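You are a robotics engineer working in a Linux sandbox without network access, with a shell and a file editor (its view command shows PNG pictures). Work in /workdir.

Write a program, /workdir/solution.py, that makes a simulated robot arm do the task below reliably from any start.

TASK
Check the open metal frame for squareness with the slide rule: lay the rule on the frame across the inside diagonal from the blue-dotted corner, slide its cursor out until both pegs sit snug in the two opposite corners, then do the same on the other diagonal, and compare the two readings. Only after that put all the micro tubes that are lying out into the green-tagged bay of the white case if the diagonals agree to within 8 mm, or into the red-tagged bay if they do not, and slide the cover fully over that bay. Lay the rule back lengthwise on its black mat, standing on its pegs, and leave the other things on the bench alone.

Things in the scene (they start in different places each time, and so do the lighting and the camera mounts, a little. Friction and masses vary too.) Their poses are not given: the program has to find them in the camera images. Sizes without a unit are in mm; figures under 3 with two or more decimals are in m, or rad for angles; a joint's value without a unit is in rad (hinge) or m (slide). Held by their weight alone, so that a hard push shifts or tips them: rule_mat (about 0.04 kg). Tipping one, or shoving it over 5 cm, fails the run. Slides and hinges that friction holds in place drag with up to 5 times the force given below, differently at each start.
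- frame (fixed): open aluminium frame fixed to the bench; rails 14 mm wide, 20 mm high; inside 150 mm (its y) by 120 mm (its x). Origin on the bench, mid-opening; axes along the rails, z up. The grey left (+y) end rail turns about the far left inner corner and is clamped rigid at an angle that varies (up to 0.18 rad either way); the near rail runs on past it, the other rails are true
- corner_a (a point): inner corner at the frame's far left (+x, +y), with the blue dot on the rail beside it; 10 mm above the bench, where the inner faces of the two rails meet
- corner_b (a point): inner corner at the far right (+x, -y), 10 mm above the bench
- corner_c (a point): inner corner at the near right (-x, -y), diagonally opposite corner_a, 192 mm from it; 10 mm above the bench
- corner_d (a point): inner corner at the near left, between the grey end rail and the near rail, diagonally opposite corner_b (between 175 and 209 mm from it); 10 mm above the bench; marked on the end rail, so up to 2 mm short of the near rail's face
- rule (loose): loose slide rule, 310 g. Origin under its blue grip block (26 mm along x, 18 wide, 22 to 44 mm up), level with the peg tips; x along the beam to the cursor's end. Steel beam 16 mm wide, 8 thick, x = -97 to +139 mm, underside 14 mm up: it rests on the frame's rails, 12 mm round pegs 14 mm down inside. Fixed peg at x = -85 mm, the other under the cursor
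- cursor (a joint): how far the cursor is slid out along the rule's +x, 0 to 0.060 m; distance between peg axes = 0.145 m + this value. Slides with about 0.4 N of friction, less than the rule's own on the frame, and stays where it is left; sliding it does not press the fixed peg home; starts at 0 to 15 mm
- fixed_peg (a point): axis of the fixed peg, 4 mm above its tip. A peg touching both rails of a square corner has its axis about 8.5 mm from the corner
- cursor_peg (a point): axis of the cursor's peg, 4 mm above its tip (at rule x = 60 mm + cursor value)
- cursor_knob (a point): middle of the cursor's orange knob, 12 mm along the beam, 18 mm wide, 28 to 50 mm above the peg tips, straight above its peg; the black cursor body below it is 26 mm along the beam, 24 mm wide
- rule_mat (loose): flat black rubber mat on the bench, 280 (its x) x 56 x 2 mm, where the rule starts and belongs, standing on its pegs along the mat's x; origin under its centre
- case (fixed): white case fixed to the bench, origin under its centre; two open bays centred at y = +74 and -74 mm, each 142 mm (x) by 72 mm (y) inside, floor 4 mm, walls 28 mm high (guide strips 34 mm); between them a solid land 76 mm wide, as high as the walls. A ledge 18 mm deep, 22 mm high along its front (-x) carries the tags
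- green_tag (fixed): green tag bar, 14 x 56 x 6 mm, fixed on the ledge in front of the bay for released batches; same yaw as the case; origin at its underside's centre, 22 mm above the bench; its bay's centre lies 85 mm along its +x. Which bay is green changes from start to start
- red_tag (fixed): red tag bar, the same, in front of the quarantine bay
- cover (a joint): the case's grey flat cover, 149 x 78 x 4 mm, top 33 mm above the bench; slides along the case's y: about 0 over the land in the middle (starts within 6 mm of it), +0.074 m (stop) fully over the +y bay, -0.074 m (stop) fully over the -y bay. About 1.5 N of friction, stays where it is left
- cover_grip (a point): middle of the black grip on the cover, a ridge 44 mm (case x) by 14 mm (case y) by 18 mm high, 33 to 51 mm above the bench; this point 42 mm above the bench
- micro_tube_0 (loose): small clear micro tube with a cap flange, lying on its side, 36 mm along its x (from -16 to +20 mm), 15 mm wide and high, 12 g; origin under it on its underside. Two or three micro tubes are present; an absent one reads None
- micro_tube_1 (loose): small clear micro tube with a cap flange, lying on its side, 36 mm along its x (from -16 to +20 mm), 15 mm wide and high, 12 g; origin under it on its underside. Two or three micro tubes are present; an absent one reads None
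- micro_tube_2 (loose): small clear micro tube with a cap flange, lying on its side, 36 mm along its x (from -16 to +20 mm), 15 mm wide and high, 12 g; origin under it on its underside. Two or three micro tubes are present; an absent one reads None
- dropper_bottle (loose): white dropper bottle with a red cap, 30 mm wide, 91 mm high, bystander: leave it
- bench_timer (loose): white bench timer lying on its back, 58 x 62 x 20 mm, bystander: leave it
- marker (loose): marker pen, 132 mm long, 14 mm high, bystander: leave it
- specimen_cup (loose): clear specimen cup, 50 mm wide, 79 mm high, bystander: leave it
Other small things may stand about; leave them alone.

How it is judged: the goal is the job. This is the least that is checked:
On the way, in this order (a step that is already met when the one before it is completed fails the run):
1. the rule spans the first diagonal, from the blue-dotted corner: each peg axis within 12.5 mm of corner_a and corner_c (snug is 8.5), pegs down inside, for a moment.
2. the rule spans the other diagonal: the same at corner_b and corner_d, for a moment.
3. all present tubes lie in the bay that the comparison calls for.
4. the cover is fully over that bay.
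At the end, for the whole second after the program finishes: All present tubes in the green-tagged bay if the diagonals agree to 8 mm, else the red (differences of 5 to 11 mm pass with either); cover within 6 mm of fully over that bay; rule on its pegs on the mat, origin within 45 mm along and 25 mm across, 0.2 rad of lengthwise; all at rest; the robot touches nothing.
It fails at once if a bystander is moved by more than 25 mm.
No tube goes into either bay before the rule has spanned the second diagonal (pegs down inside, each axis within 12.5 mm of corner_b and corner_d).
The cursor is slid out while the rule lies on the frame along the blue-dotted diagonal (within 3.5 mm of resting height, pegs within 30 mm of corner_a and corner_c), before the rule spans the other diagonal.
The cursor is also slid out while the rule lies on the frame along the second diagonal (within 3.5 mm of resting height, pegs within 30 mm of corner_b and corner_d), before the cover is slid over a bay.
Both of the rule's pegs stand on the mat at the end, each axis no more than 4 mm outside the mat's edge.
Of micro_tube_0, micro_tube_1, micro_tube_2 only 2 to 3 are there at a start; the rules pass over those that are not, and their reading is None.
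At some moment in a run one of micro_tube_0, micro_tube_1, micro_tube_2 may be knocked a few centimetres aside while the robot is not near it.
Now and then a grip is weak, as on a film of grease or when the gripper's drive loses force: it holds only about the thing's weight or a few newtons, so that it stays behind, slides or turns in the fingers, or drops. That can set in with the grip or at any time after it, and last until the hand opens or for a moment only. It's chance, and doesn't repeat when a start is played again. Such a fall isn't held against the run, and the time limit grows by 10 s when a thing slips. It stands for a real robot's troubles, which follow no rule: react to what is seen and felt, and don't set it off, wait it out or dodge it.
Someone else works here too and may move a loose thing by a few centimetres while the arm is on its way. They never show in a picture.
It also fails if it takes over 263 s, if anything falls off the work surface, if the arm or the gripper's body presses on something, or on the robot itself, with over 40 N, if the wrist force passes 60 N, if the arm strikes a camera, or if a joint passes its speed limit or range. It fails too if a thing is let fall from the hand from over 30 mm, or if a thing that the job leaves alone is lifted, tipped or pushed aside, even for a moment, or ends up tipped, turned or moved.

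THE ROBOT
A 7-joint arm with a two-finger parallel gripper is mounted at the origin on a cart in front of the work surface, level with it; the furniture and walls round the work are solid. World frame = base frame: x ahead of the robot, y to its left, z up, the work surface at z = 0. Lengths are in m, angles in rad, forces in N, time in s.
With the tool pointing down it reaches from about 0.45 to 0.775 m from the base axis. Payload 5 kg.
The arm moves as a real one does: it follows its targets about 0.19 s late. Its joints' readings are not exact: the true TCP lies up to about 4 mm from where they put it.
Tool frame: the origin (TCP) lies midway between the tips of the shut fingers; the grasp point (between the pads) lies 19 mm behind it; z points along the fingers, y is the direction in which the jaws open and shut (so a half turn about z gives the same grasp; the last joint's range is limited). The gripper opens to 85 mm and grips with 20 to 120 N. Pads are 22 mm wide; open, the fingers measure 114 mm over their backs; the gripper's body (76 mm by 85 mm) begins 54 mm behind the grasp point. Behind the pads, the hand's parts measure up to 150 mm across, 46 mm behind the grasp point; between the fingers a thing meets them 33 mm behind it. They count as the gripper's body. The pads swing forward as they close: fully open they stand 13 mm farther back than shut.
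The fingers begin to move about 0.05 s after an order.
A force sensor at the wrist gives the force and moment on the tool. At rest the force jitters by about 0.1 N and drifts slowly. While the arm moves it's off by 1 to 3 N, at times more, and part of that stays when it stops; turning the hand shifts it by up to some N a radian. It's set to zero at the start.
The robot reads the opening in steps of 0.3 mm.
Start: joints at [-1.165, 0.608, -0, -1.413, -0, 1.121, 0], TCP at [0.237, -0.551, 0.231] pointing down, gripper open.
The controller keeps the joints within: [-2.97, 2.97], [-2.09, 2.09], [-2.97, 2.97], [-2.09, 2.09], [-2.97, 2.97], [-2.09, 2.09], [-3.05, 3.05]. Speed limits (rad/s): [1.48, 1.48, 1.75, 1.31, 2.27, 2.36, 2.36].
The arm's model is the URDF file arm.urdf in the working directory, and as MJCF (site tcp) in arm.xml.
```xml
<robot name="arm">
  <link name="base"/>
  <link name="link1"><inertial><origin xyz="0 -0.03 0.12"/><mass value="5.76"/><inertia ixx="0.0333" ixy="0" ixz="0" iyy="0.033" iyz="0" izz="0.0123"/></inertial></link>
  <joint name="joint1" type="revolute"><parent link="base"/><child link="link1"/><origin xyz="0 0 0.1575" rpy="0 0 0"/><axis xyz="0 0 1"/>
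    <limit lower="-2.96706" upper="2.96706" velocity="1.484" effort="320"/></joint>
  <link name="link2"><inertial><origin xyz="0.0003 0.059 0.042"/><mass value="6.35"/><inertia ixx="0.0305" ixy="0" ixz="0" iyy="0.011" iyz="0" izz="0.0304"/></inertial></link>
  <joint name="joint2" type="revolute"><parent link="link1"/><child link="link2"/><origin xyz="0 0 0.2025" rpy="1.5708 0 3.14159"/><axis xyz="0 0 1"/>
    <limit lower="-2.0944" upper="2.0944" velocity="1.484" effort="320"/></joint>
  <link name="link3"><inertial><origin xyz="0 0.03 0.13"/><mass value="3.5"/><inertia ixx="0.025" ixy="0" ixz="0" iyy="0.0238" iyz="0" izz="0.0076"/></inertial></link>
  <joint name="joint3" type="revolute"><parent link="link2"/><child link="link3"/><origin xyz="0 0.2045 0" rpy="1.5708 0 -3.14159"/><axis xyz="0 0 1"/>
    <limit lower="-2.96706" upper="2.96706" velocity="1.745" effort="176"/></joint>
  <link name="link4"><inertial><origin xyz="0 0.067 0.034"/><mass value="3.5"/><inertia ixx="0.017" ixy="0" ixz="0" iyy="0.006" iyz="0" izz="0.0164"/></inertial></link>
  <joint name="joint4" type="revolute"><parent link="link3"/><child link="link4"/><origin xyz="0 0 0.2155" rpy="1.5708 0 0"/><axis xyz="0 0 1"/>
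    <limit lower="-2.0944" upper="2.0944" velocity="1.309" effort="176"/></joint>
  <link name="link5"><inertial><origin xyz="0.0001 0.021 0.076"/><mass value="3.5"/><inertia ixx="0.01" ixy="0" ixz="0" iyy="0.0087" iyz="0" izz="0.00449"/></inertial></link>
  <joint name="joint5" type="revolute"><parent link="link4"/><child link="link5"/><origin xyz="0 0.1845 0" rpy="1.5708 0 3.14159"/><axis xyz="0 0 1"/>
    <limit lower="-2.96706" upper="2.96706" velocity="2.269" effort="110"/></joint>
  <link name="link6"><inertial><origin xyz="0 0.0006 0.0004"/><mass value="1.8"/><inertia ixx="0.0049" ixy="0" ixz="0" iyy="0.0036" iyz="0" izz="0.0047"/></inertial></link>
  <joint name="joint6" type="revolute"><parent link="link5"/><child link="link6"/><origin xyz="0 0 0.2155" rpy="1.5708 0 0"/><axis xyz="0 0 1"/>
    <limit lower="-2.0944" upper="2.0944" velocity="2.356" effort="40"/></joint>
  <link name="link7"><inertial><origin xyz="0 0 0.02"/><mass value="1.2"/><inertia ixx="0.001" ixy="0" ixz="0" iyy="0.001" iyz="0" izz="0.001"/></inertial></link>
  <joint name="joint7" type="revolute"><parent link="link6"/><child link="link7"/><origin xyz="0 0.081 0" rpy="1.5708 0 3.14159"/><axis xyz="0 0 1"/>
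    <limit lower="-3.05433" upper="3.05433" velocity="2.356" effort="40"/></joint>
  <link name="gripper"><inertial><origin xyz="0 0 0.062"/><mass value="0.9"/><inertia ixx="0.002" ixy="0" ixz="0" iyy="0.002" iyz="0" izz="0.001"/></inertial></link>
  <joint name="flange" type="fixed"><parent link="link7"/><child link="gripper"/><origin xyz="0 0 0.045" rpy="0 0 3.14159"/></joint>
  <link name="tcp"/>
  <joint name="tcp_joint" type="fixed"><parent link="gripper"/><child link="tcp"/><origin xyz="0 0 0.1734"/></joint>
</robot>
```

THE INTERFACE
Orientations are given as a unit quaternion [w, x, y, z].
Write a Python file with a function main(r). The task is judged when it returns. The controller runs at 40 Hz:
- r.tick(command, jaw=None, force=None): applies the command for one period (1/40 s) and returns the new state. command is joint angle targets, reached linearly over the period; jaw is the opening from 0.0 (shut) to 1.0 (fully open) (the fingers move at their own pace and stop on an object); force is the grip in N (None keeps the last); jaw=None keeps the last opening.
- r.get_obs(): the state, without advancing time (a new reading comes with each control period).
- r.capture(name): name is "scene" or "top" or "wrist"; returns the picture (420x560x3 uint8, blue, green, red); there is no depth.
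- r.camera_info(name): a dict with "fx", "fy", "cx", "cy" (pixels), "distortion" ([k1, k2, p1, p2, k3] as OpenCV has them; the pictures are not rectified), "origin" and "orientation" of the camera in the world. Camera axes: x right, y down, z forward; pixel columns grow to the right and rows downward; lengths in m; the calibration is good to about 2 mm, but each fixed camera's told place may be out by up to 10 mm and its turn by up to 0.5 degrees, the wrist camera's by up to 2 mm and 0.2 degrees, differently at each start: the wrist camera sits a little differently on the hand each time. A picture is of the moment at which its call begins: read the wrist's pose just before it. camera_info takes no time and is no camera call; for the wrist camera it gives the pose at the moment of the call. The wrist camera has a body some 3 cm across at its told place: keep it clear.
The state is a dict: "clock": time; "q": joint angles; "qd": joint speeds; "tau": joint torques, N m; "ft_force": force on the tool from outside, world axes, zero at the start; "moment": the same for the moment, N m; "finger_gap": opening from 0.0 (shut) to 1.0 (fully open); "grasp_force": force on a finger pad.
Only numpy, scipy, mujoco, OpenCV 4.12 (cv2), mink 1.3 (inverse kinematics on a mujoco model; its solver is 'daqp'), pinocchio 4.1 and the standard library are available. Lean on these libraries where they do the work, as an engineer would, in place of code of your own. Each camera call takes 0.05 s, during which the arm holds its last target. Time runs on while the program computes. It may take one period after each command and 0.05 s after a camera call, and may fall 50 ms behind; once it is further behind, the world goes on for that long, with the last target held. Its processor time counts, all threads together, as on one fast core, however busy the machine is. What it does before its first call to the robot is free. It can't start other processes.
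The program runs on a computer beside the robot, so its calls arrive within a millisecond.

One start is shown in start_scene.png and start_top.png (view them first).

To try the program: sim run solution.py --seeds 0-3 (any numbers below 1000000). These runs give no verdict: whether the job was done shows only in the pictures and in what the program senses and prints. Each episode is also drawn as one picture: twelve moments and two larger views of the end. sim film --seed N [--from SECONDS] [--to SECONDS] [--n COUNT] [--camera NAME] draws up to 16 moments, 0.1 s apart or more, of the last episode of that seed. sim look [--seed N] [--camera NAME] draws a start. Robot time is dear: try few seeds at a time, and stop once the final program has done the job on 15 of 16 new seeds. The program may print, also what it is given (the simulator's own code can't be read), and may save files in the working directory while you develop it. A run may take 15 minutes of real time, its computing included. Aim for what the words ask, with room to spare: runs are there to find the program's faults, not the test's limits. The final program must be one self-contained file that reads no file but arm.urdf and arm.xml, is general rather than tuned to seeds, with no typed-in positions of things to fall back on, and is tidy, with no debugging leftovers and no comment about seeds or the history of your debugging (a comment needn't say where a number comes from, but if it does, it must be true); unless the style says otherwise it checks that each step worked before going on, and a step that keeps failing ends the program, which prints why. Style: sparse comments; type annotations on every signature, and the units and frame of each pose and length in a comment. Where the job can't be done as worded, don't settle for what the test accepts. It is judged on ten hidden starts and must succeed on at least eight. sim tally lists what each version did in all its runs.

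```bash
cd /workdir; ls -la; cat arm.xml; sim --help; nproc
```

View /workdir/start_scene.png

View /workdir/start_top.png

```text
total 520
drwxr-xr-x  3 agent agent   4096 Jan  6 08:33 .
drwxr-xr-x 23 root  root    4096 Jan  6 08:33 ..
-rw-r--r--  1 agent agent   3293 Jan  1  1970 arm.urdf
-rw-r--r--  1 agent agent   2247 Jan  1  1970 arm.xml
drwxr-xr-x  2 agent agent   4096 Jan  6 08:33 pics
-rw-r--r--  1 agent agent 266884 Jan  1  1970 start_scene.png
-rw-r--r--  1 agent agent 241578 Jan  1  1970 start_top.png
<mujoco model="arm">
  <compiler angle="radian" eulerseq="XYZ"/>
  <worldbody>
    <body name="link1" pos="0 0 0.1575" euler="0 0 0">
      <joint name="joint1" axis="0 0 1" range="-2.96706 2.96706" armature="6.59"/>
      <inertial pos="0 -0.03 0.12" mass="5.76" fullinertia="0.0333 0.033 0.0123 0 0 0"/>
      <body name="link2" pos="0 0 0.2025" euler="1.5708 0 3.14159">
        <joint name="joint2" axis="0 0 1" range="-2.0944 2.0944" armature="6.58"/>
        <inertial pos="0.0003 0.059 0.042" mass="6.35" fullinertia="0.0305 0.011 0.0304 0 0 0"/>
        <body name="link3" pos="0 0.2045 0" euler="1.5708 0 -3.14159">
          <joint name="joint3" axis="0 0 1" range="-2.96706 2.96706" armature="3.12"/>
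          <inertial pos="0 0.03 0.13" mass="3.5" fullinertia="0.025 0.0238 0.0076 0 0 0"/>
          <body name="link4" pos="0 0 0.2155" euler="1.5708 0 0">
            <joint name="joint4" axis="0 0 1" range="-2.0944 2.0944" armature="3.12"/>
            <inertial pos="0 0.067 0.034" mass="3.5" fullinertia="0.017 0.006 0.0164 0 0 0"/>
            <body name="link5" pos="0 0.1845 0" euler="1.5708 0 3.14159">
              <joint name="joint5" axis="0 0 1" range="-2.96706 2.96706" armature="1.76"/>
              <inertial pos="0.0001 0.021 0.076" mass="3.5" fullinertia="0.01 0.0087 0.00449 0 0 0"/>
              <body name="link6" pos="0 0 0.2155" euler="1.5708 0 0">
                <joint name="joint6" axis="0 0 1" range="-2.0944 2.0944" armature="0.512"/>
                <inertial pos="0 0.0006 0.0004" mass="1.8" fullinertia="0.0049 0.0036 0.0047 0 0 0"/>
                <body name="link7" pos="0 0.081 0" euler="1.5708 0 3.14159">
                  <joint name="joint7" axis="0 0 1" range="-3.05433 3.05433" armature="0.504"/>
                  <inertial pos="0 0 0.02" mass="1.2" fullinertia="0.001 0.001 0.001 0 0 0"/>
                  <body name="gripper" pos="0 0 0.045" euler="0 0 3.14159">
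                    <inertial pos="0 0 0.062" mass="0.9" diaginertia="0.002 0.002 0.001"/>
                    <site name="tcp" pos="0 0 0.1734"/>
                  </body>
                </body>
              </body>
            </body>
          </body>
        </body>
      </body>
    </body>
  </worldbody>
</mujoco>usage: sim [-h] {run,look,film,tally} ...

positional arguments:
  {run,look,film,tally}

options:
  -h, --help            show this help message and exit
4
```

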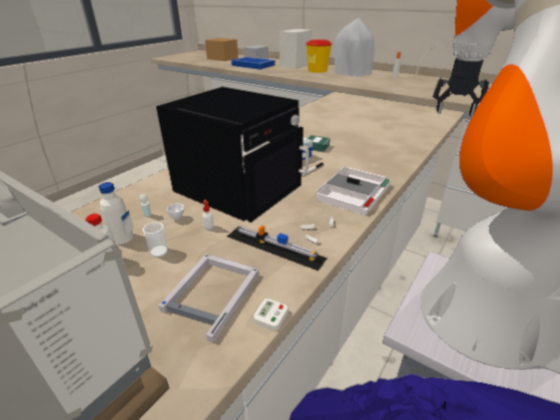

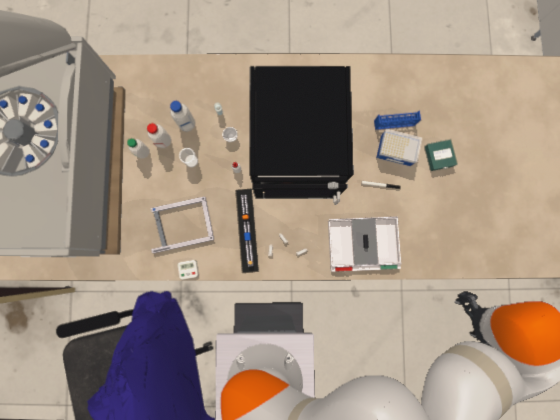

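```bash
cd /workdir; for c in run look film tally; do sim $c --help; done; ls pics; sim look --seed 1; sim look --seed 2 --camera top; ls pics; python -c "import sys;print(sys.version)"
```

```text
usage: sim run [-h] [--seeds SEEDS] [--film] program

positional arguments:
  program

options:
  -h, --help     show this help message and exit
  --seeds SEEDS
  --film
usage: sim look [-h] [--seed SEED] [--camera CAMERA]

options:
  -h, --help       show this help message and exit
  --seed SEED
  --camera CAMERA
usage: sim film [-h] [--seed SEED] [--from START] [--to STOP] [--n N]
                [--camera CAMERA]

options:
  -h, --help       show this help message and exit
  --seed SEED
  --from START
  --to STOP
  --n N
  --camera CAMERA
usage: sim tally [-h] [program]

positional arguments:
  program

options:
  -h, --help  show this help message and exit
picture: /workdir/pics/look_1.png
picture: /workdir/pics/look_2.png
look_1.png
look_2.png
3.13.15 (main, Aug  5 2026, 12:25:43) [GCC 15.3.0]
```

```bash
cd /workdir; for s in 0 1 2 3 4 5 6 7 8; do sim look --seed $s --camera top; cp pics/look_$s.png pics/top_$s.png; done; python -c "
import cv2,numpy as np
im=[cv2.imread(f'pics/top_{s}.png') for s in range(9)]
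print(im[0].shape)
cv2.imwrite('pics/m.png',np.vstack([np.hstack(im[i*3:i*3+3]) for i in range(3)]))"
```

View /workdir/pics/m.png

```text
picture: /workdir/pics/look_3.png
picture: /workdir/pics/look_4.png
picture: /workdir/pics/look_5.png
picture: /workdir/pics/look_6.png
picture: /workdir/pics/look_7.png
picture: /workdir/pics/look_8.png
picture: /workdir/pics/look_9.png
picture: /workdir/pics/look_10.png
picture: /workdir/pics/look_11.png
cp: cannot stat 'pics/look_0.png': No such file or directory
[ WARN:0@0.007] global loadsave.cpp:275 findDecoder imread_('pics/top_0.png'): can't open/read file: check file path/integrity
Traceback (most recent call last):
  File "<string>", line 4, in <module>
    print(im[0].shape)
          ^^^^^^^^^^^
AttributeError: 'NoneType' object has no attribute 'shape'
```

```text
The path /workdir/pics/m.png does not exist. Please provide a valid path.
```

```bash
cd /workdir; rm pics/top_*; python -c "
import cv2,numpy as np
im=[cv2.imread(f'pics/look_{s+3}.png') for s in range(9)]
print(im[0].shape)
cv2.imwrite('pics/m.png',np.vstack([np.hstack(im[i*3:i*3+3]) for i in range(3)]))"
```

View /workdir/pics/m.png

```text
(420, 560, 3)
```

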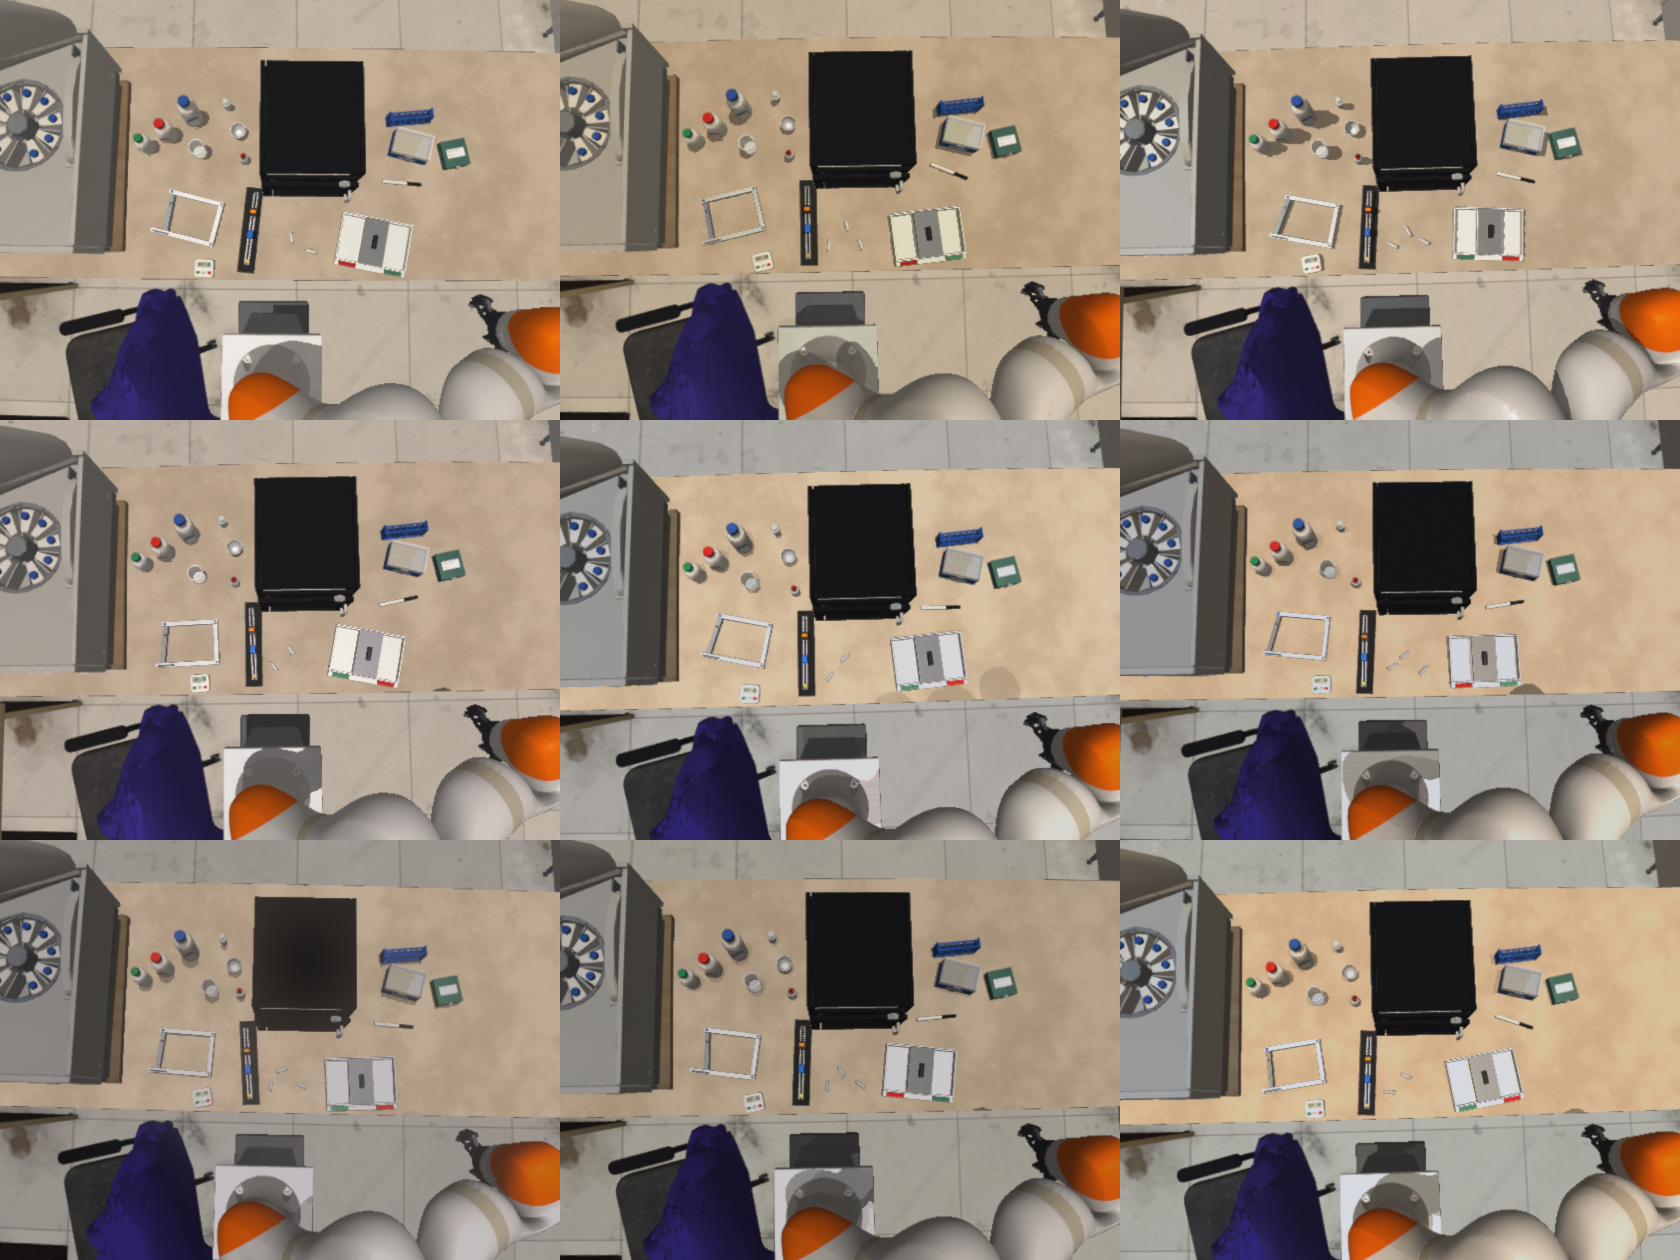

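```bash
cd /workdir; mkdir -p dev; cat > dev/p0.py <<'E'
import numpy as np, cv2, mujoco, pickle
from scipy.spatial.transform import Rotation as Rot
def main(r):
    m=mujoco.MjModel.from_xml_path('arm.xml'); d=mujoco.MjData(m)
    o=r.get_obs(); print(o)
    d.qpos[:]=o['q']; mujoco.mj_kinematics(m,d)
    p=d.site_xpos[0]; R=d.site_xmat[0].reshape(3,3); print(p,R)
    for c in ['scene','top','wrist']:
        i=r.camera_info(c); print(c,i)
        cv2.imwrite(f'dev/{c}.png',r.capture(c))
    Rc=Rot.from_quat(i['orientation'],scalar_first=True).as_matrix()
    print(R.T@(np.array(i['origin'])-p), R.T@Rc)
E
sim run dev/p0.py --seeds 0; ls pics dev
```

```text
seed 0: ran (1.45 s)
  peaks (forces smoothed over 0.04 s; joint_speed as a share of its limit): {'wrist_N': 0.02, 'joint_speed': 0.0}
  printed:
    {'clock': 0.0, 'q': array([-1.16500179e+00,  6.07799099e-01,  3.25883220e-06, -1.41319887e+00,
           -1.01293934e-07,  1.12059634e+00,  3.33915860e-06]), 'qd': array([-0.00134134, -0.00039083, -0.00088342, -0.00034678,  0.0005641 ,
            0.00120881,  0.00037744]), 'tau': array([-5.22565627e-03, -5.82311353e+01, -4.06148880e-01,  2.38581925e+01,
           -6.40009715e-01,  1.48766523e-02,  4.87179484e-03]), 'ft_force': array([0., 0., 0.]), 'moment': array([-0.00299277, -0.00193583, -0.0045016 ]), 'grasp_force': 0.0, 'finger_gap': 1.001030444964871}
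    [ 0.23684579 -0.55126199  0.23132025] [[ 3.94750549e-01 -9.18788335e-01  1.65566229e-06]
     [-9.18788335e-01 -3.94750549e-01  5.39504542e-06]
     [-4.30333119e-06 -3.65090034e-06 -1.00000000e+00]]
    scene {'fx': 348.3100697973251, 'fy': 348.3100697973251, 'cx': 275.20665276179835, 'cy': 211.35510169441537, 'distortion': array([-0.00873347,  0.        ,  0.        ,  0.        ,  0.        ]), 'origin': array([0.04107739, 0.63639679, 0.55700441]), 'orientation': array([ 0.15338245, -0.2502686 ,  0.83438317, -0.4665235 ])}
    top {'fx': 416.40552968557427, 'fy': 416.40552968557427, 'cx': 276.702061643204, 'cy': 208.4712178075393, 'distortion': array([-0.04119443,  0.        ,  0.        ,  0.        ,  0.        ]), 'origin': array([ 0.40849669, -0.01127964,  1.36550137]), 'orientation': array([ 0.03871708, -0.70598034,  0.70605142, -0.0398013 ])}
    wrist {'fx': 349.90850236601864, 'fy': 349.90850236601864, 'cx': 284.7185198620529, 'cy': 209.76673043183354, 'distortion': array([-0.07668907,  0.        ,  0.        ,  0.        ,  0.        ]), 'origin': array([ 0.24846301, -0.6358901 ,  0.37369725]), 'orientation': array([-0.03269558, -0.19931691,  0.96637143,  0.15915411])}
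    [ 0.08234061  0.0227327  -0.14237745] [[ 9.63498211e-04 -9.47202827e-01 -3.20633554e-01]
     [ 9.99999505e-01  9.92274082e-04  7.36445648e-05]
     [ 2.48400026e-04 -3.20633467e-01  9.47203314e-01]]
1 run
dev:
p0.py
scene.png
top.png
wrist.png

pics:
look_1.png
look_10.png
look_11.png
look_2.png
look_3.png
look_4.png
look_5.png
look_6.png
look_7.png
look_8.png
look_9.png
m.png
```

View /workdir/dev/wrist.png

```bash
cd /workdir; python -c "
import cv2
im=cv2.imread('dev/top.png')[140:300,130:430]
a=cv2.resize(im,None,fx=4,fy=4,interpolation=cv2.INTER_CUBIC)
im=cv2.imread('dev/scene.png')[80:350,120:420]
b=cv2.resize(im,None,fx=4,fy=4,interpolation=cv2.INTER_CUBIC)
cv2.imwrite('pics/m.png',cv2.vconcat([a,b]))"
```

View /workdir/pics/m.png

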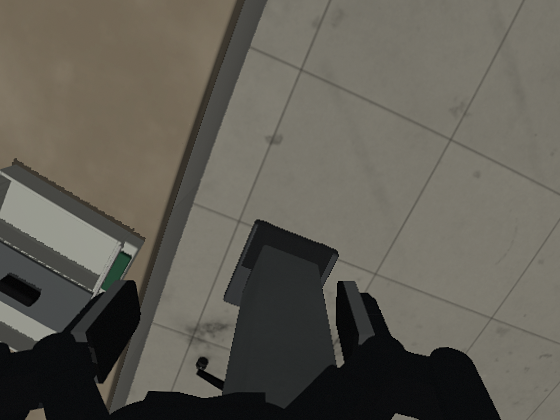

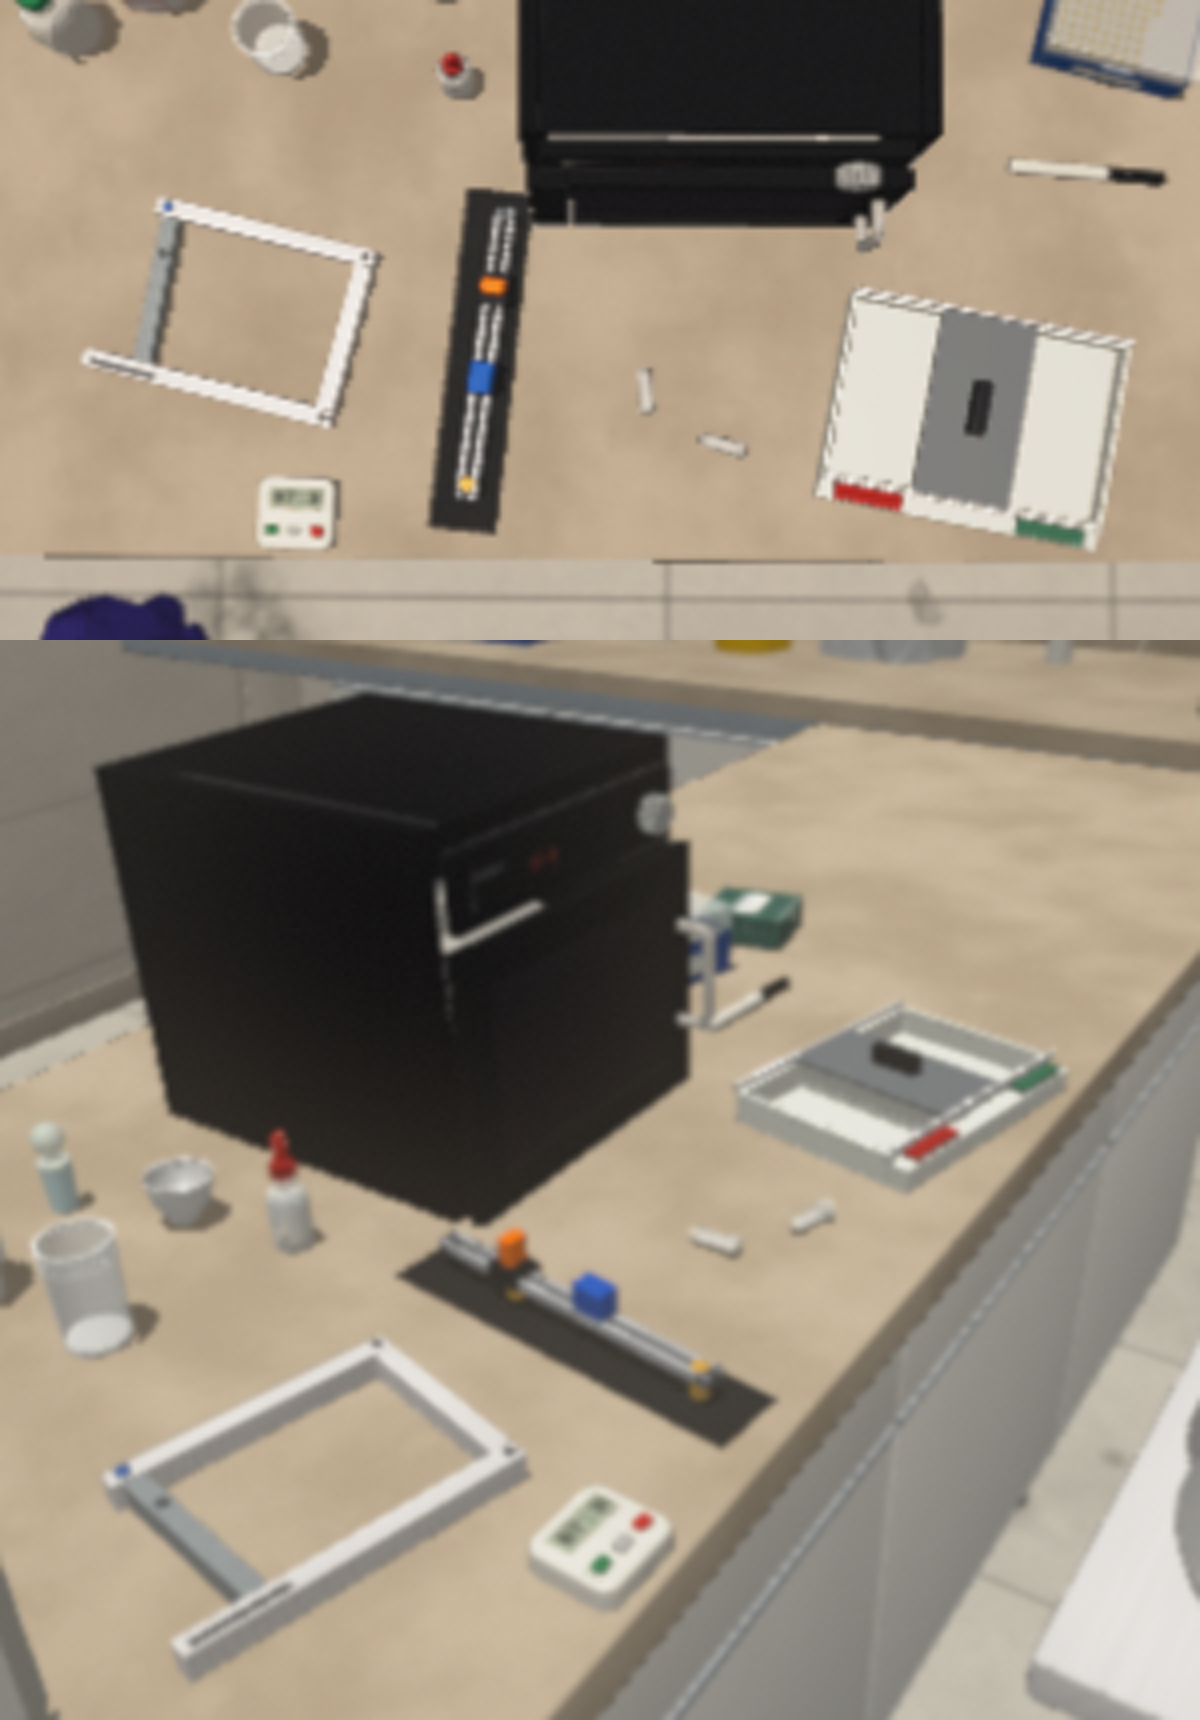

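```bash
cd /workdir; cat > dev/tri.py <<'E'
import numpy as np, cv2
from scipy.spatial.transform import Rotation as Rot
S=dict(f=348.31,cx=275.2,cy=211.36,k=-0.0087,o=[0.04107739, 0.63639679, 0.55700441],q=[ 0.15338245, -0.2502686 ,  0.83438317, -0.4665235 ])
T=dict(f=416.4,cx=276.7,cy=208.47,k=-0.0412,o=[ 0.40849669, -0.01127964,  1.36550137],q=[ 0.03871708, -0.70598034,  0.70605142, -0.0398013 ])
def ray(c,u,v):
    K=np.array([[c['f'],0,c['cx']],[0,c['f'],c['cy']],[0,0,1]])
    x=cv2.undistortPoints(np.array([[[u,v]]],float),K,np.array([c['k'],0,0,0,0])).ravel()
    return np.array(c['o']),Rot.from_quat(c['q'],scalar_first=True).apply([*x,1])
def pl(c,u,v,z):
    o,d=ray(c,u,v); return (o+d*(z-o[2])/d[2]).round(3)
t=lambda u,v:(130+u/4-.4,140+v/4-.4)
s=lambda u,v:(120+u/4-.4,80+(v-640)/4-.4)
def tri(a,b):
    o1,d1=ray(T,*t(*a));o2,d2=ray(S,*s(*b))
    x=np.linalg.lstsq(np.c_[d1,-d2],o2-o1,rcond=None)[0]
    return (o1+x[0]*d1).round(3),(o2+x[1]*d2).round(3)
print('oven top FL',tri((522,138),(440,828)),'FR',tri((942,135),(667,738)))
print('door bottom',pl(T,*t(532,224),0.01),pl(S,*s(480,1225),0.0),pl(S,*s(688,1078),0.0))
print('knob',tri((858,177),(655,812)),'handle',tri((878,205),(710,930)),tri((868,245),(710,1025)))
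print('blue',tri((481,377),(595,1288)),'orange',tri((492,286),(513,1236)))
print('dot',tri((168,207),(122,1470)),tri((366,257),(377,1344)),tri((325,418),(510,1450)))
print('dropper',tri((450,60),(279,1135)),'cup',pl(T,*t(280,50),0))
print('grip',tri((979,407),(897,1052)),'tubes',tri((645,390),(715,1241)),tri((722,445),(812,1217)))
print('timer',pl(T,*t(297,513),.02),'mat',[pl(T,*t(*p),0) for p in [(467,190),(533,196),(430,526),(495,533)]])
print('centrifuge',pl(T,128,200,0),pl(T,128,90,0),pl(T,105,252,0.0), 'edge',pl(T,280,280,0))
E
python dev/tri.py
```

```text
oven top FL (array([0.617, 0.03 , 0.303]), array([0.601, 0.017, 0.299])) FR (array([ 0.621, -0.245,  0.293]), array([ 0.61 , -0.252,  0.292]))
door bottom [0.602 0.033 0.01 ] [0.61  0.003 0.   ] [ 0.603 -0.271  0.   ]
knob (array([ 0.6  , -0.196,  0.253]), array([ 0.589, -0.202,  0.253])) handle (array([ 0.596, -0.227,  0.154]), array([ 0.566, -0.244,  0.152])) (array([ 0.577, -0.232,  0.073]), array([ 0.563, -0.24 ,  0.073]))
blue (array([0.475, 0.072, 0.04 ]), array([0.463, 0.064, 0.039])) orange (array([0.547, 0.063, 0.048]), array([0.536, 0.055, 0.047]))
dot (array([0.615, 0.331, 0.019]), array([0.607, 0.322, 0.016])) (array([0.574, 0.168, 0.017]), array([0.564, 0.16 , 0.015])) (array([0.443, 0.199, 0.018]), array([0.433, 0.192, 0.017]))
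dropper (array([0.721, 0.095, 0.088]), array([0.712, 0.087, 0.085])) cup [0.751 0.245 0.   ]
grip (array([ 0.451, -0.324,  0.042]), array([ 0.438, -0.329,  0.043])) tubes (array([ 0.466, -0.06 ,  0.003]), array([ 0.454, -0.067,  0.002])) (array([ 0.422, -0.122,  0.003]), array([ 0.409, -0.128,  0.004]))
timer [0.367 0.22  0.02 ] mat [array([0.632, 0.087, 0.   ]), array([0.627, 0.033, 0.   ]), array([0.356, 0.115, 0.   ]), array([0.35 , 0.062, 0.   ])]
centrifuge [0.589 0.481 0.   ] [0.971 0.498 0.   ] [0.417 0.551 0.   ] edge [ 0.328 -0.024  0.   ]
```

```bash
cd /workdir; cat > dev/p1.py <<'E'
import numpy as np, cv2, mujoco, pickle, mink, time, os
from scipy.spatial.transform import Rotation as Rot
DT=0.025
def rot(yaw): return (Rot.from_euler('z',yaw)*Rot.from_euler('x',np.pi)).as_matrix()
class Arm:
    def __init__(s,r):
        s.m=mujoco.MjModel.from_xml_path('arm.xml'); s.d=mujoco.MjData(s.m); s.r=r
        s.o=r.get_obs(); s.c=mink.Configuration(s.m); s.c.update(s.o['q'])
        s.t=mink.FrameTask('tcp','site',1.0,0.3,lm_damping=1e-4)
        s.p=mink.PostureTask(s.m,cost=np.array([0,0,.05,0,0,0,0]))
        s.l=[mink.ConfigurationLimit(s.m,min_distance_from_limits=0.03)]
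        p,R=s.fk(); s.x=np.r_[p,np.arctan2(R[1,0],R[0,0])]
    def fk(s):
        s.d.qpos[:]=s.o['q']; mujoco.mj_kinematics(s.m,s.d); return s.d.site_xpos[0].copy(),s.d.site_xmat[0].reshape(3,3).copy()
    def step(s,x,jaw=None,force=None):
        s.x=x
        s.t.set_target(mink.SE3.from_rotation_and_translation(mink.SO3.from_matrix(rot(x[3])),x[:3]))
        rel=x[3]-np.arctan2(x[1],x[0]); u=np.clip((abs(rel)-2.0)/1.6,0,1)
        s.p.set_target(np.array([0,0,-np.sign(rel)*0.45*u*u*(3-2*u),0,0,0,0]))
        for i in range(2): s.c.integrate_inplace(mink.solve_ik(s.c,[s.t,s.p],DT,'daqp',1e-8,limits=s.l),DT)
        s.o=s.r.tick(s.c.q,jaw,force)
    def move(s,g,T):
        a=s.x.copy(); g=np.array(g,float); n=int(T/DT)
        for i in range(1,n+1):
            u=i/n; x=a+(g-a)*u**3*(10-15*u+6*u*u); rr=np.hypot(*x[:2])
            if rr<.43: x[:2]*=.43/rr
            s.step(x)
    def wait(s,T,**k):
        for i in range(int(T/DT)): s.step(s.x,**k)
def main(r):
    a=Arm(r); out=[]
    def snap(n,c='wrist'):
        i=r.camera_info(c); p,R=a.fk(); out.append((n,r.capture(c),i,p,R))
        if c=='wrist':
            Rc=Rot.from_quat(i['orientation'],scalar_first=True).as_matrix()
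            print(n,'err',((p-a.x[:3])*1e3).round(2),'cam',(R.T@(i['origin']-p)*1e3).round(2),'q',a.o['q'].round(2),'F',a.o['ft_force'].round(2),a.o['moment'].round(3))
    snap('top','top'); snap('scene','scene')
    D=np.radians
    for n,g,T in [('case',(.44,-.32,.17,D(-180)),3),('tubes',(.45,-.09,.14,D(-180)),2),('frame2',(.52,.28,.15,D(-51)),3),('frame1',(.52,.26,.15,D(51)),2),('rule',(.49,.08,.17,D(180)),2.5),('rulelow',(.47,.08,.09,D(180)),1)]:
        a.move(g,T); a.wait(.6); snap(n)
    k=len([f for f in os.listdir('dev') if f.startswith('v_')])
    pickle.dump(out,open(f'dev/v_{os.getpid()}_{int(time.time()*1000)%100000}.pkl','wb'))
E
cat > dev/fake.py <<'E'
import sys,numpy as np
sys.path.insert(0,'dev'); import p1
class R:
    q=np.array([-1.165, 0.608, -0, -1.413, -0, 1.121, 0])
    def get_obs(s): return {'q':s.q}
    def tick(s,q,j,f): s.v=np.maximum(getattr(s,'v',0),abs(q-s.q)*40); s.q=q.copy(); return s.get_obs()
r=R(); a=p1.Arm(r); D=np.radians
for n,g,T in [('case',(.44,-.32,.17,D(-180)),3),('tubes',(.45,-.09,.14,D(-180)),2),('frame2',(.52,.28,.15,D(-51)),3),('frame1',(.52,.26,.15,D(51)),2),('rule',(.49,.08,.17,D(180)),2.5),('rulelow',(.47,.08,.09,D(205)),1)]:
    r.v=0;a.move(g,T); p,Rm=a.fk(); print(n,r.q.round(2),(p-g[:3]).round(4),abs(Rm-p1.rot(g[3])).max().round(4),(r.v/[1.48, 1.48, 1.75, 1.31, 2.27, 2.36, 2.36]).round(2))
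E
python dev/fake.py
```

```text
case [-0.71  0.57  0.11 -1.66 -0.07  0.92  2.57] [-0.  0.  0.] 0.0 [0.23 0.05 0.12 0.16 0.06 0.06 0.67]
tubes [-0.35  0.47  0.18 -1.93 -0.11  0.74  3.02] [-0.0003 -0.001   0.0003] 0.0087 [0.35 0.08 0.19 0.22 0.12 0.07 0.22]
frame2 [ 0.49  0.69  0.   -1.51 -0.    0.94  1.38] [0. 0. 0.] 0.0 [0.47 0.12 0.2  0.26 0.13 0.07 0.46]
frame1 [ 0.46  0.67  0.   -1.54 -0.    0.93 -0.43] [ 0. -0. -0.] 0.0 [0.02 0.01 0.   0.02 0.   0.01 0.72]
rule [ 0.29  0.49 -0.15 -1.8   0.07  0.86 -3.02] [-0.0003  0.0015  0.0002] 0.0121 [0.36 0.1  0.39 0.16 0.24 0.03 0.81]
rulelow [-0.03  0.62  0.31 -1.92 -0.38  0.65 -3.02] [-0.0021  0.0048 -0.0041] 0.0531 [0.43 0.18 0.51 0.16 0.38 0.16 0.  ]
```

```bash
cd /workdir; sed -i 's/0,0,-np.sign(rel)/0,0,np.sign(rel)/' dev/p1.py; python dev/fake.py && sim run dev/p1.py --seeds 0-5; ls dev
```

```text
case [-0.55  0.57 -0.11 -1.66  0.07  0.92  2.46] [0. 0. 0.] 0.0 [0.24 0.05 0.12 0.16 0.06 0.06 0.67]
tubes [ 0.03  0.48 -0.29 -1.93  0.19  0.75  2.78] [ 0. -0. -0.] 0.0 [0.38 0.08 0.1  0.22 0.05 0.07 0.13]
frame2 [ 0.49  0.69  0.   -1.51 -0.    0.94  1.38] [ 0. -0.  0.] 0.0 [0.26 0.12 0.18 0.26 0.09 0.07 0.41]
frame1 [ 0.46  0.67  0.   -1.54 -0.    0.93 -0.43] [-0. -0.  0.] 0.0 [0.02 0.01 0.   0.02 0.   0.01 0.72]
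rule [-0.07  0.5   0.3  -1.8  -0.19  0.87 -2.83] [-0. -0. -0.] 0.0 [0.4  0.1  0.3  0.16 0.15 0.03 0.81]
rulelow [-0.21  0.65  0.49 -1.9  -0.46  0.7  -3.02] [-0.0001  0.0004 -0.0004] 0.0037 [0.24 0.2  0.28 0.14 0.3  0.14 0.2 ]
seed 0: ran (18.65 s)
  peaks (forces smoothed over 0.04 s; joint_speed as a share of its limit): {'wrist_N': 0.87, 'joint_speed': 0.8}
  printed:
    case err [-0. -0. -0.] cam [  82.34   22.73 -142.38] q [-0.55  0.57 -0.11 -1.66  0.07  0.92  2.46] F [ 0.24 -1.13 -0.14] [-0.043 -0.016  0.009]
    tubes err [-0.   -0.01  0.  ] cam [  82.34   22.73 -142.38] q [ 0.03  0.48 -0.29 -1.93  0.19  0.75  2.78] F [ 0.44 -1.1  -0.28] [-0.029 -0.012  0.017]
    frame2 err [-0. -0.  0.] cam [  82.34   22.73 -142.38] q [ 0.49  0.69  0.   -1.51 -0.    0.94  1.38] F [-0.24 -0.26 -0.27] [-0.014  0.023 -0.001]
    frame1 err [0. 0. 0.] cam [  82.34   22.73 -142.38] q [ 0.46  0.67  0.   -1.54 -0.    0.93 -0.43] F [-1.04 -0.7  -0.15] [-0.02   0.029  0.024]
    rule err [0. 0. 0.] cam [  82.34   22.73 -142.38] q [-0.07  0.5   0.3  -1.8  -0.19  0.87 -2.83] F [ 0.39 -1.31 -0.07] [-0.034 -0.013  0.01 ]
    rulelow err [0.   0.   0.02] cam [  82.34   22.73 -142.38] q [-0.07  0.61  0.3  -1.9  -0.28  0.67 -2.74] F [ 0.42 -1.38  0.04] [-0.043 -0.018  0.016]
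seed 1: ran (18.65 s)
  peaks (forces smoothed over 0.04 s; joint_speed as a share of its limit): {'wrist_N': 0.86, 'joint_speed': 0.8}
  printed:
    case err [-0. -0.  0.] cam [  82.34   22.73 -142.38] q [-0.55  0.57 -0.11 -1.66  0.07  0.92  2.46] F [-0.74  0.54  0.05] [-0.    -0.002  0.002]
    tubes err [ 0.   -0.01  0.  ] cam [  82.34   22.73 -142.37] q [ 0.03  0.48 -0.29 -1.93  0.19  0.75  2.78] F [-1.    0.37  0.01] [ 0.004 -0.004 -0.009]
    frame2 err [-0.   -0.01  0.  ] cam [  82.34   22.73 -142.38] q [ 0.49  0.69 -0.   -1.51 -0.    0.94  1.38] F [0.15 0.27 0.2 ] [-0.005 -0.008  0.002]
    frame1 err [-0.  0. -0.] cam [  82.34   22.73 -142.38] q [ 0.46  0.67  0.   -1.54 -0.    0.93 -0.43] F [0.06 1.02 0.25] [ 0.014 -0.012  0.015]
    rule err [0. 0. 0.] cam [  82.34   22.73 -142.37] q [-0.07  0.5   0.3  -1.8  -0.19  0.87 -2.83] F [-0.69  0.41 -0.18] [ 0.022 -0.006 -0.004]
    rulelow err [0.   0.   0.02] cam [  82.34   22.73 -142.38] q [-0.07  0.61  0.3  -1.9  -0.28  0.67 -2.74] F [-0.92  0.59  0.11] [-0.     0.004 -0.009]
seed 2: ran (18.65 s)
  peaks (forces smoothed over 0.04 s; joint_speed as a share of its limit): {'wrist_N': 0.86, 'joint_speed': 0.8}; upsets: ['micro_tube_0 was moved 19 mm at 5.0 s']
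  printed:
    case err [-0. -0.  0.] cam [  82.34   22.73 -142.37] q [-0.55  0.57 -0.11 -1.66  0.07  0.92  2.46] F [-0.05 -0.58  0.32] [-0.001  0.001 -0.011]
    tubes err [ 0.   -0.01  0.  ] cam [  82.34   22.73 -142.37] q [ 0.03  0.48 -0.29 -1.93  0.19  0.75  2.78] F [-0.21 -0.25  0.14] [ 0.013 -0.003  0.006]
    frame2 err [-0. -0. -0.] cam [  82.34   22.73 -142.37] q [ 0.49  0.69  0.   -1.51 -0.    0.94  1.38] F [-0.23 -0.37  0.2 ] [-0.004 -0.001 -0.001]
    frame1 err [-0.  0. -0.] cam [  82.34   22.73 -142.38] q [ 0.46  0.67 -0.   -1.54 -0.    0.93 -0.43] F [ 0.07 -0.01 -0.25] [ 0.013 -0.007 -0.012]
    rule err [0. 0. 0.] cam [  82.34   22.73 -142.37] q [-0.07  0.5   0.3  -1.8  -0.19  0.87 -2.83] F [-0.22  0.14  0.19] [ 0.013 -0.016  0.009]
    rulelow err [ 0.   -0.    0.02] cam [  82.34   22.73 -142.37] q [-0.07  0.61  0.3  -1.9  -0.28  0.67 -2.74] F [-0.39 -0.31 -0.14] [ 0.011 -0.003  0.006]
seed 3: ran (18.65 s)
  peaks (forces smoothed over 0.04 s; joint_speed as a share of its limit): {'wrist_N': 0.85, 'joint_speed': 0.8}; upsets: ['micro_tube_1 was moved 25 mm at 4.6 s']
  printed:
    case err [-0. -0.  0.] cam [  82.34   22.73 -142.38] q [-0.55  0.57 -0.11 -1.66  0.07  0.92  2.46] F [-0.23 -0.78 -0.45] [-0.011 -0.002  0.009]
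    tubes err [-0.   -0.01  0.  ] cam [  82.34   22.73 -142.38] q [ 0.03  0.48 -0.29 -1.93  0.19  0.75  2.78] F [ 0.02 -0.47 -0.37] [ 0.002 -0.015 -0.005]
    frame2 err [-0.   -0.01 -0.  ] cam [  82.34   22.73 -142.38] q [ 0.49  0.69 -0.   -1.51 -0.    0.94  1.38] F [-0.09 -0.23 -0.37] [0.    0.    0.006]
    frame1 err [0. 0. 0.] cam [  82.34   22.73 -142.38] q [ 0.46  0.67  0.   -1.54 -0.    0.93 -0.43] F [-0.34 -0.25 -0.49] [0.    0.002 0.003]
    rule err [ 0.  0. -0.] cam [  82.34   22.73 -142.38] q [-0.07  0.5   0.3  -1.8  -0.19  0.87 -2.83] F [ 0.09 -0.41 -0.32] [0.011 0.002 0.005]
    rulelow err [ 0.   -0.    0.02] cam [  82.34   22.73 -142.38] q [-0.07  0.61  0.3  -1.9  -0.28  0.67 -2.74] F [-0.02 -0.16 -0.12] [-0.002 -0.009  0.004]
seed 4: ran (18.65 s)
  peaks (forces smoothed over 0.04 s; joint_speed as a share of its limit): {'wrist_N': 0.86, 'joint_speed': 0.8}
  printed:
    case err [-0. -0. -0.] cam [  82.34   22.73 -142.38] q [-0.55  0.57 -0.11 -1.66  0.07  0.92  2.46] F [0.86 0.76 0.21] [ 0.023 -0.036 -0.009]
    tubes err [-0.   -0.01  0.  ] cam [  82.34   22.73 -142.38] q [ 0.03  0.48 -0.29 -1.93  0.19  0.75  2.78] F [ 0.55  0.67 -0.04] [ 0.024 -0.02   0.003]
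    frame2 err [-0. -0. -0.] cam [  82.34   22.73 -142.38] q [ 0.49  0.69  0.   -1.51 -0.    0.94  1.38] F [ 0.54 -0.13  0.24] [-0.005 -0.013  0.   ]
    frame1 err [0. 0. 0.] cam [  82.34   22.73 -142.38] q [ 0.46  0.67 -0.   -1.54 -0.    0.93 -0.43] F [ 1.28  0.57 -0.11] [ 0.038 -0.046  0.01 ]
    rule err [0. 0. 0.] cam [  82.34   22.73 -142.37] q [-0.07  0.5   0.3  -1.8  -0.19  0.87 -2.83] F [0.6  0.84 0.15] [ 0.024 -0.028  0.004]
    rulelow err [ 0.   -0.    0.02] cam [  82.34   22.73 -142.38] q [-0.07  0.61  0.3  -1.9  -0.28  0.67 -2.74] F [0.22 0.69 0.11] [ 0.027 -0.011  0.011]
seed 5: ran (18.65 s)
  peaks (forces smoothed over 0.04 s; joint_speed as a share of its limit): {'wrist_N': 0.86, 'joint_speed': 0.8}
  printed:
    case err [-0. -0.  0.] cam [  82.34   22.73 -142.37] q [-0.55  0.57 -0.11 -1.66  0.07  0.92  2.46] F [ 0.27 -0.65 -0.19] [-0.037 -0.034  0.001]
    tubes err [-0.   -0.01  0.  ] cam [  82.34   22.73 -142.37] q [ 0.03  0.48 -0.29 -1.93  0.19  0.75  2.78] F [ 0.68 -0.6   0.08] [-0.037 -0.056  0.013]
    frame2 err [-0.   -0.01 -0.  ] cam [  82.34   22.73 -142.38] q [ 0.49  0.69 -0.   -1.51 -0.    0.94  1.38] F [ 0.2  -0.28  0.21] [-0.009 -0.032 -0.009]
    frame1 err [ 0. -0.  0.] cam [  82.34   22.73 -142.37] q [ 0.46  0.67 -0.   -1.54 -0.    0.93 -0.43] F [ 0.16 -0.72 -0.23] [-0.029 -0.013  0.028]
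    rule err [0. 0. 0.] cam [  82.34   22.73 -142.37] q [-0.07  0.5   0.3  -1.8  -0.19  0.87 -2.83] F [ 0.44 -0.35 -0.18] [-0.006 -0.032  0.017]
    rulelow err [0.01 0.   0.02] cam [  82.34   22.73 -142.37] q [-0.07  0.61  0.3  -1.9  -0.28  0.67 -2.74] F [ 0.43 -0.57  0.37] [-0.045 -0.04  -0.001]
seed 0 drawn, picture: /workdir/pics/film_7_0.png
seed 1 drawn, picture: /workdir/pics/film_7_1.png
seed 2 drawn, picture: /workdir/pics/film_7_2.png
seed 3 drawn, picture: /workdir/pics/film_7_3.png
seed 4 drawn, picture: /workdir/pics/film_7_4.png
seed 5 drawn, picture: /workdir/pics/film_7_5.png
6 run
fake.py
p0.py
p1.py
scene.png
top.png
tri.py
v_1197_42628.pkl
v_1199_44168.pkl
v_1200_43969.pkl
v_1201_43141.pkl
v_1229_55033.pkl
v_1232_55252.pkl
wrist.png
```

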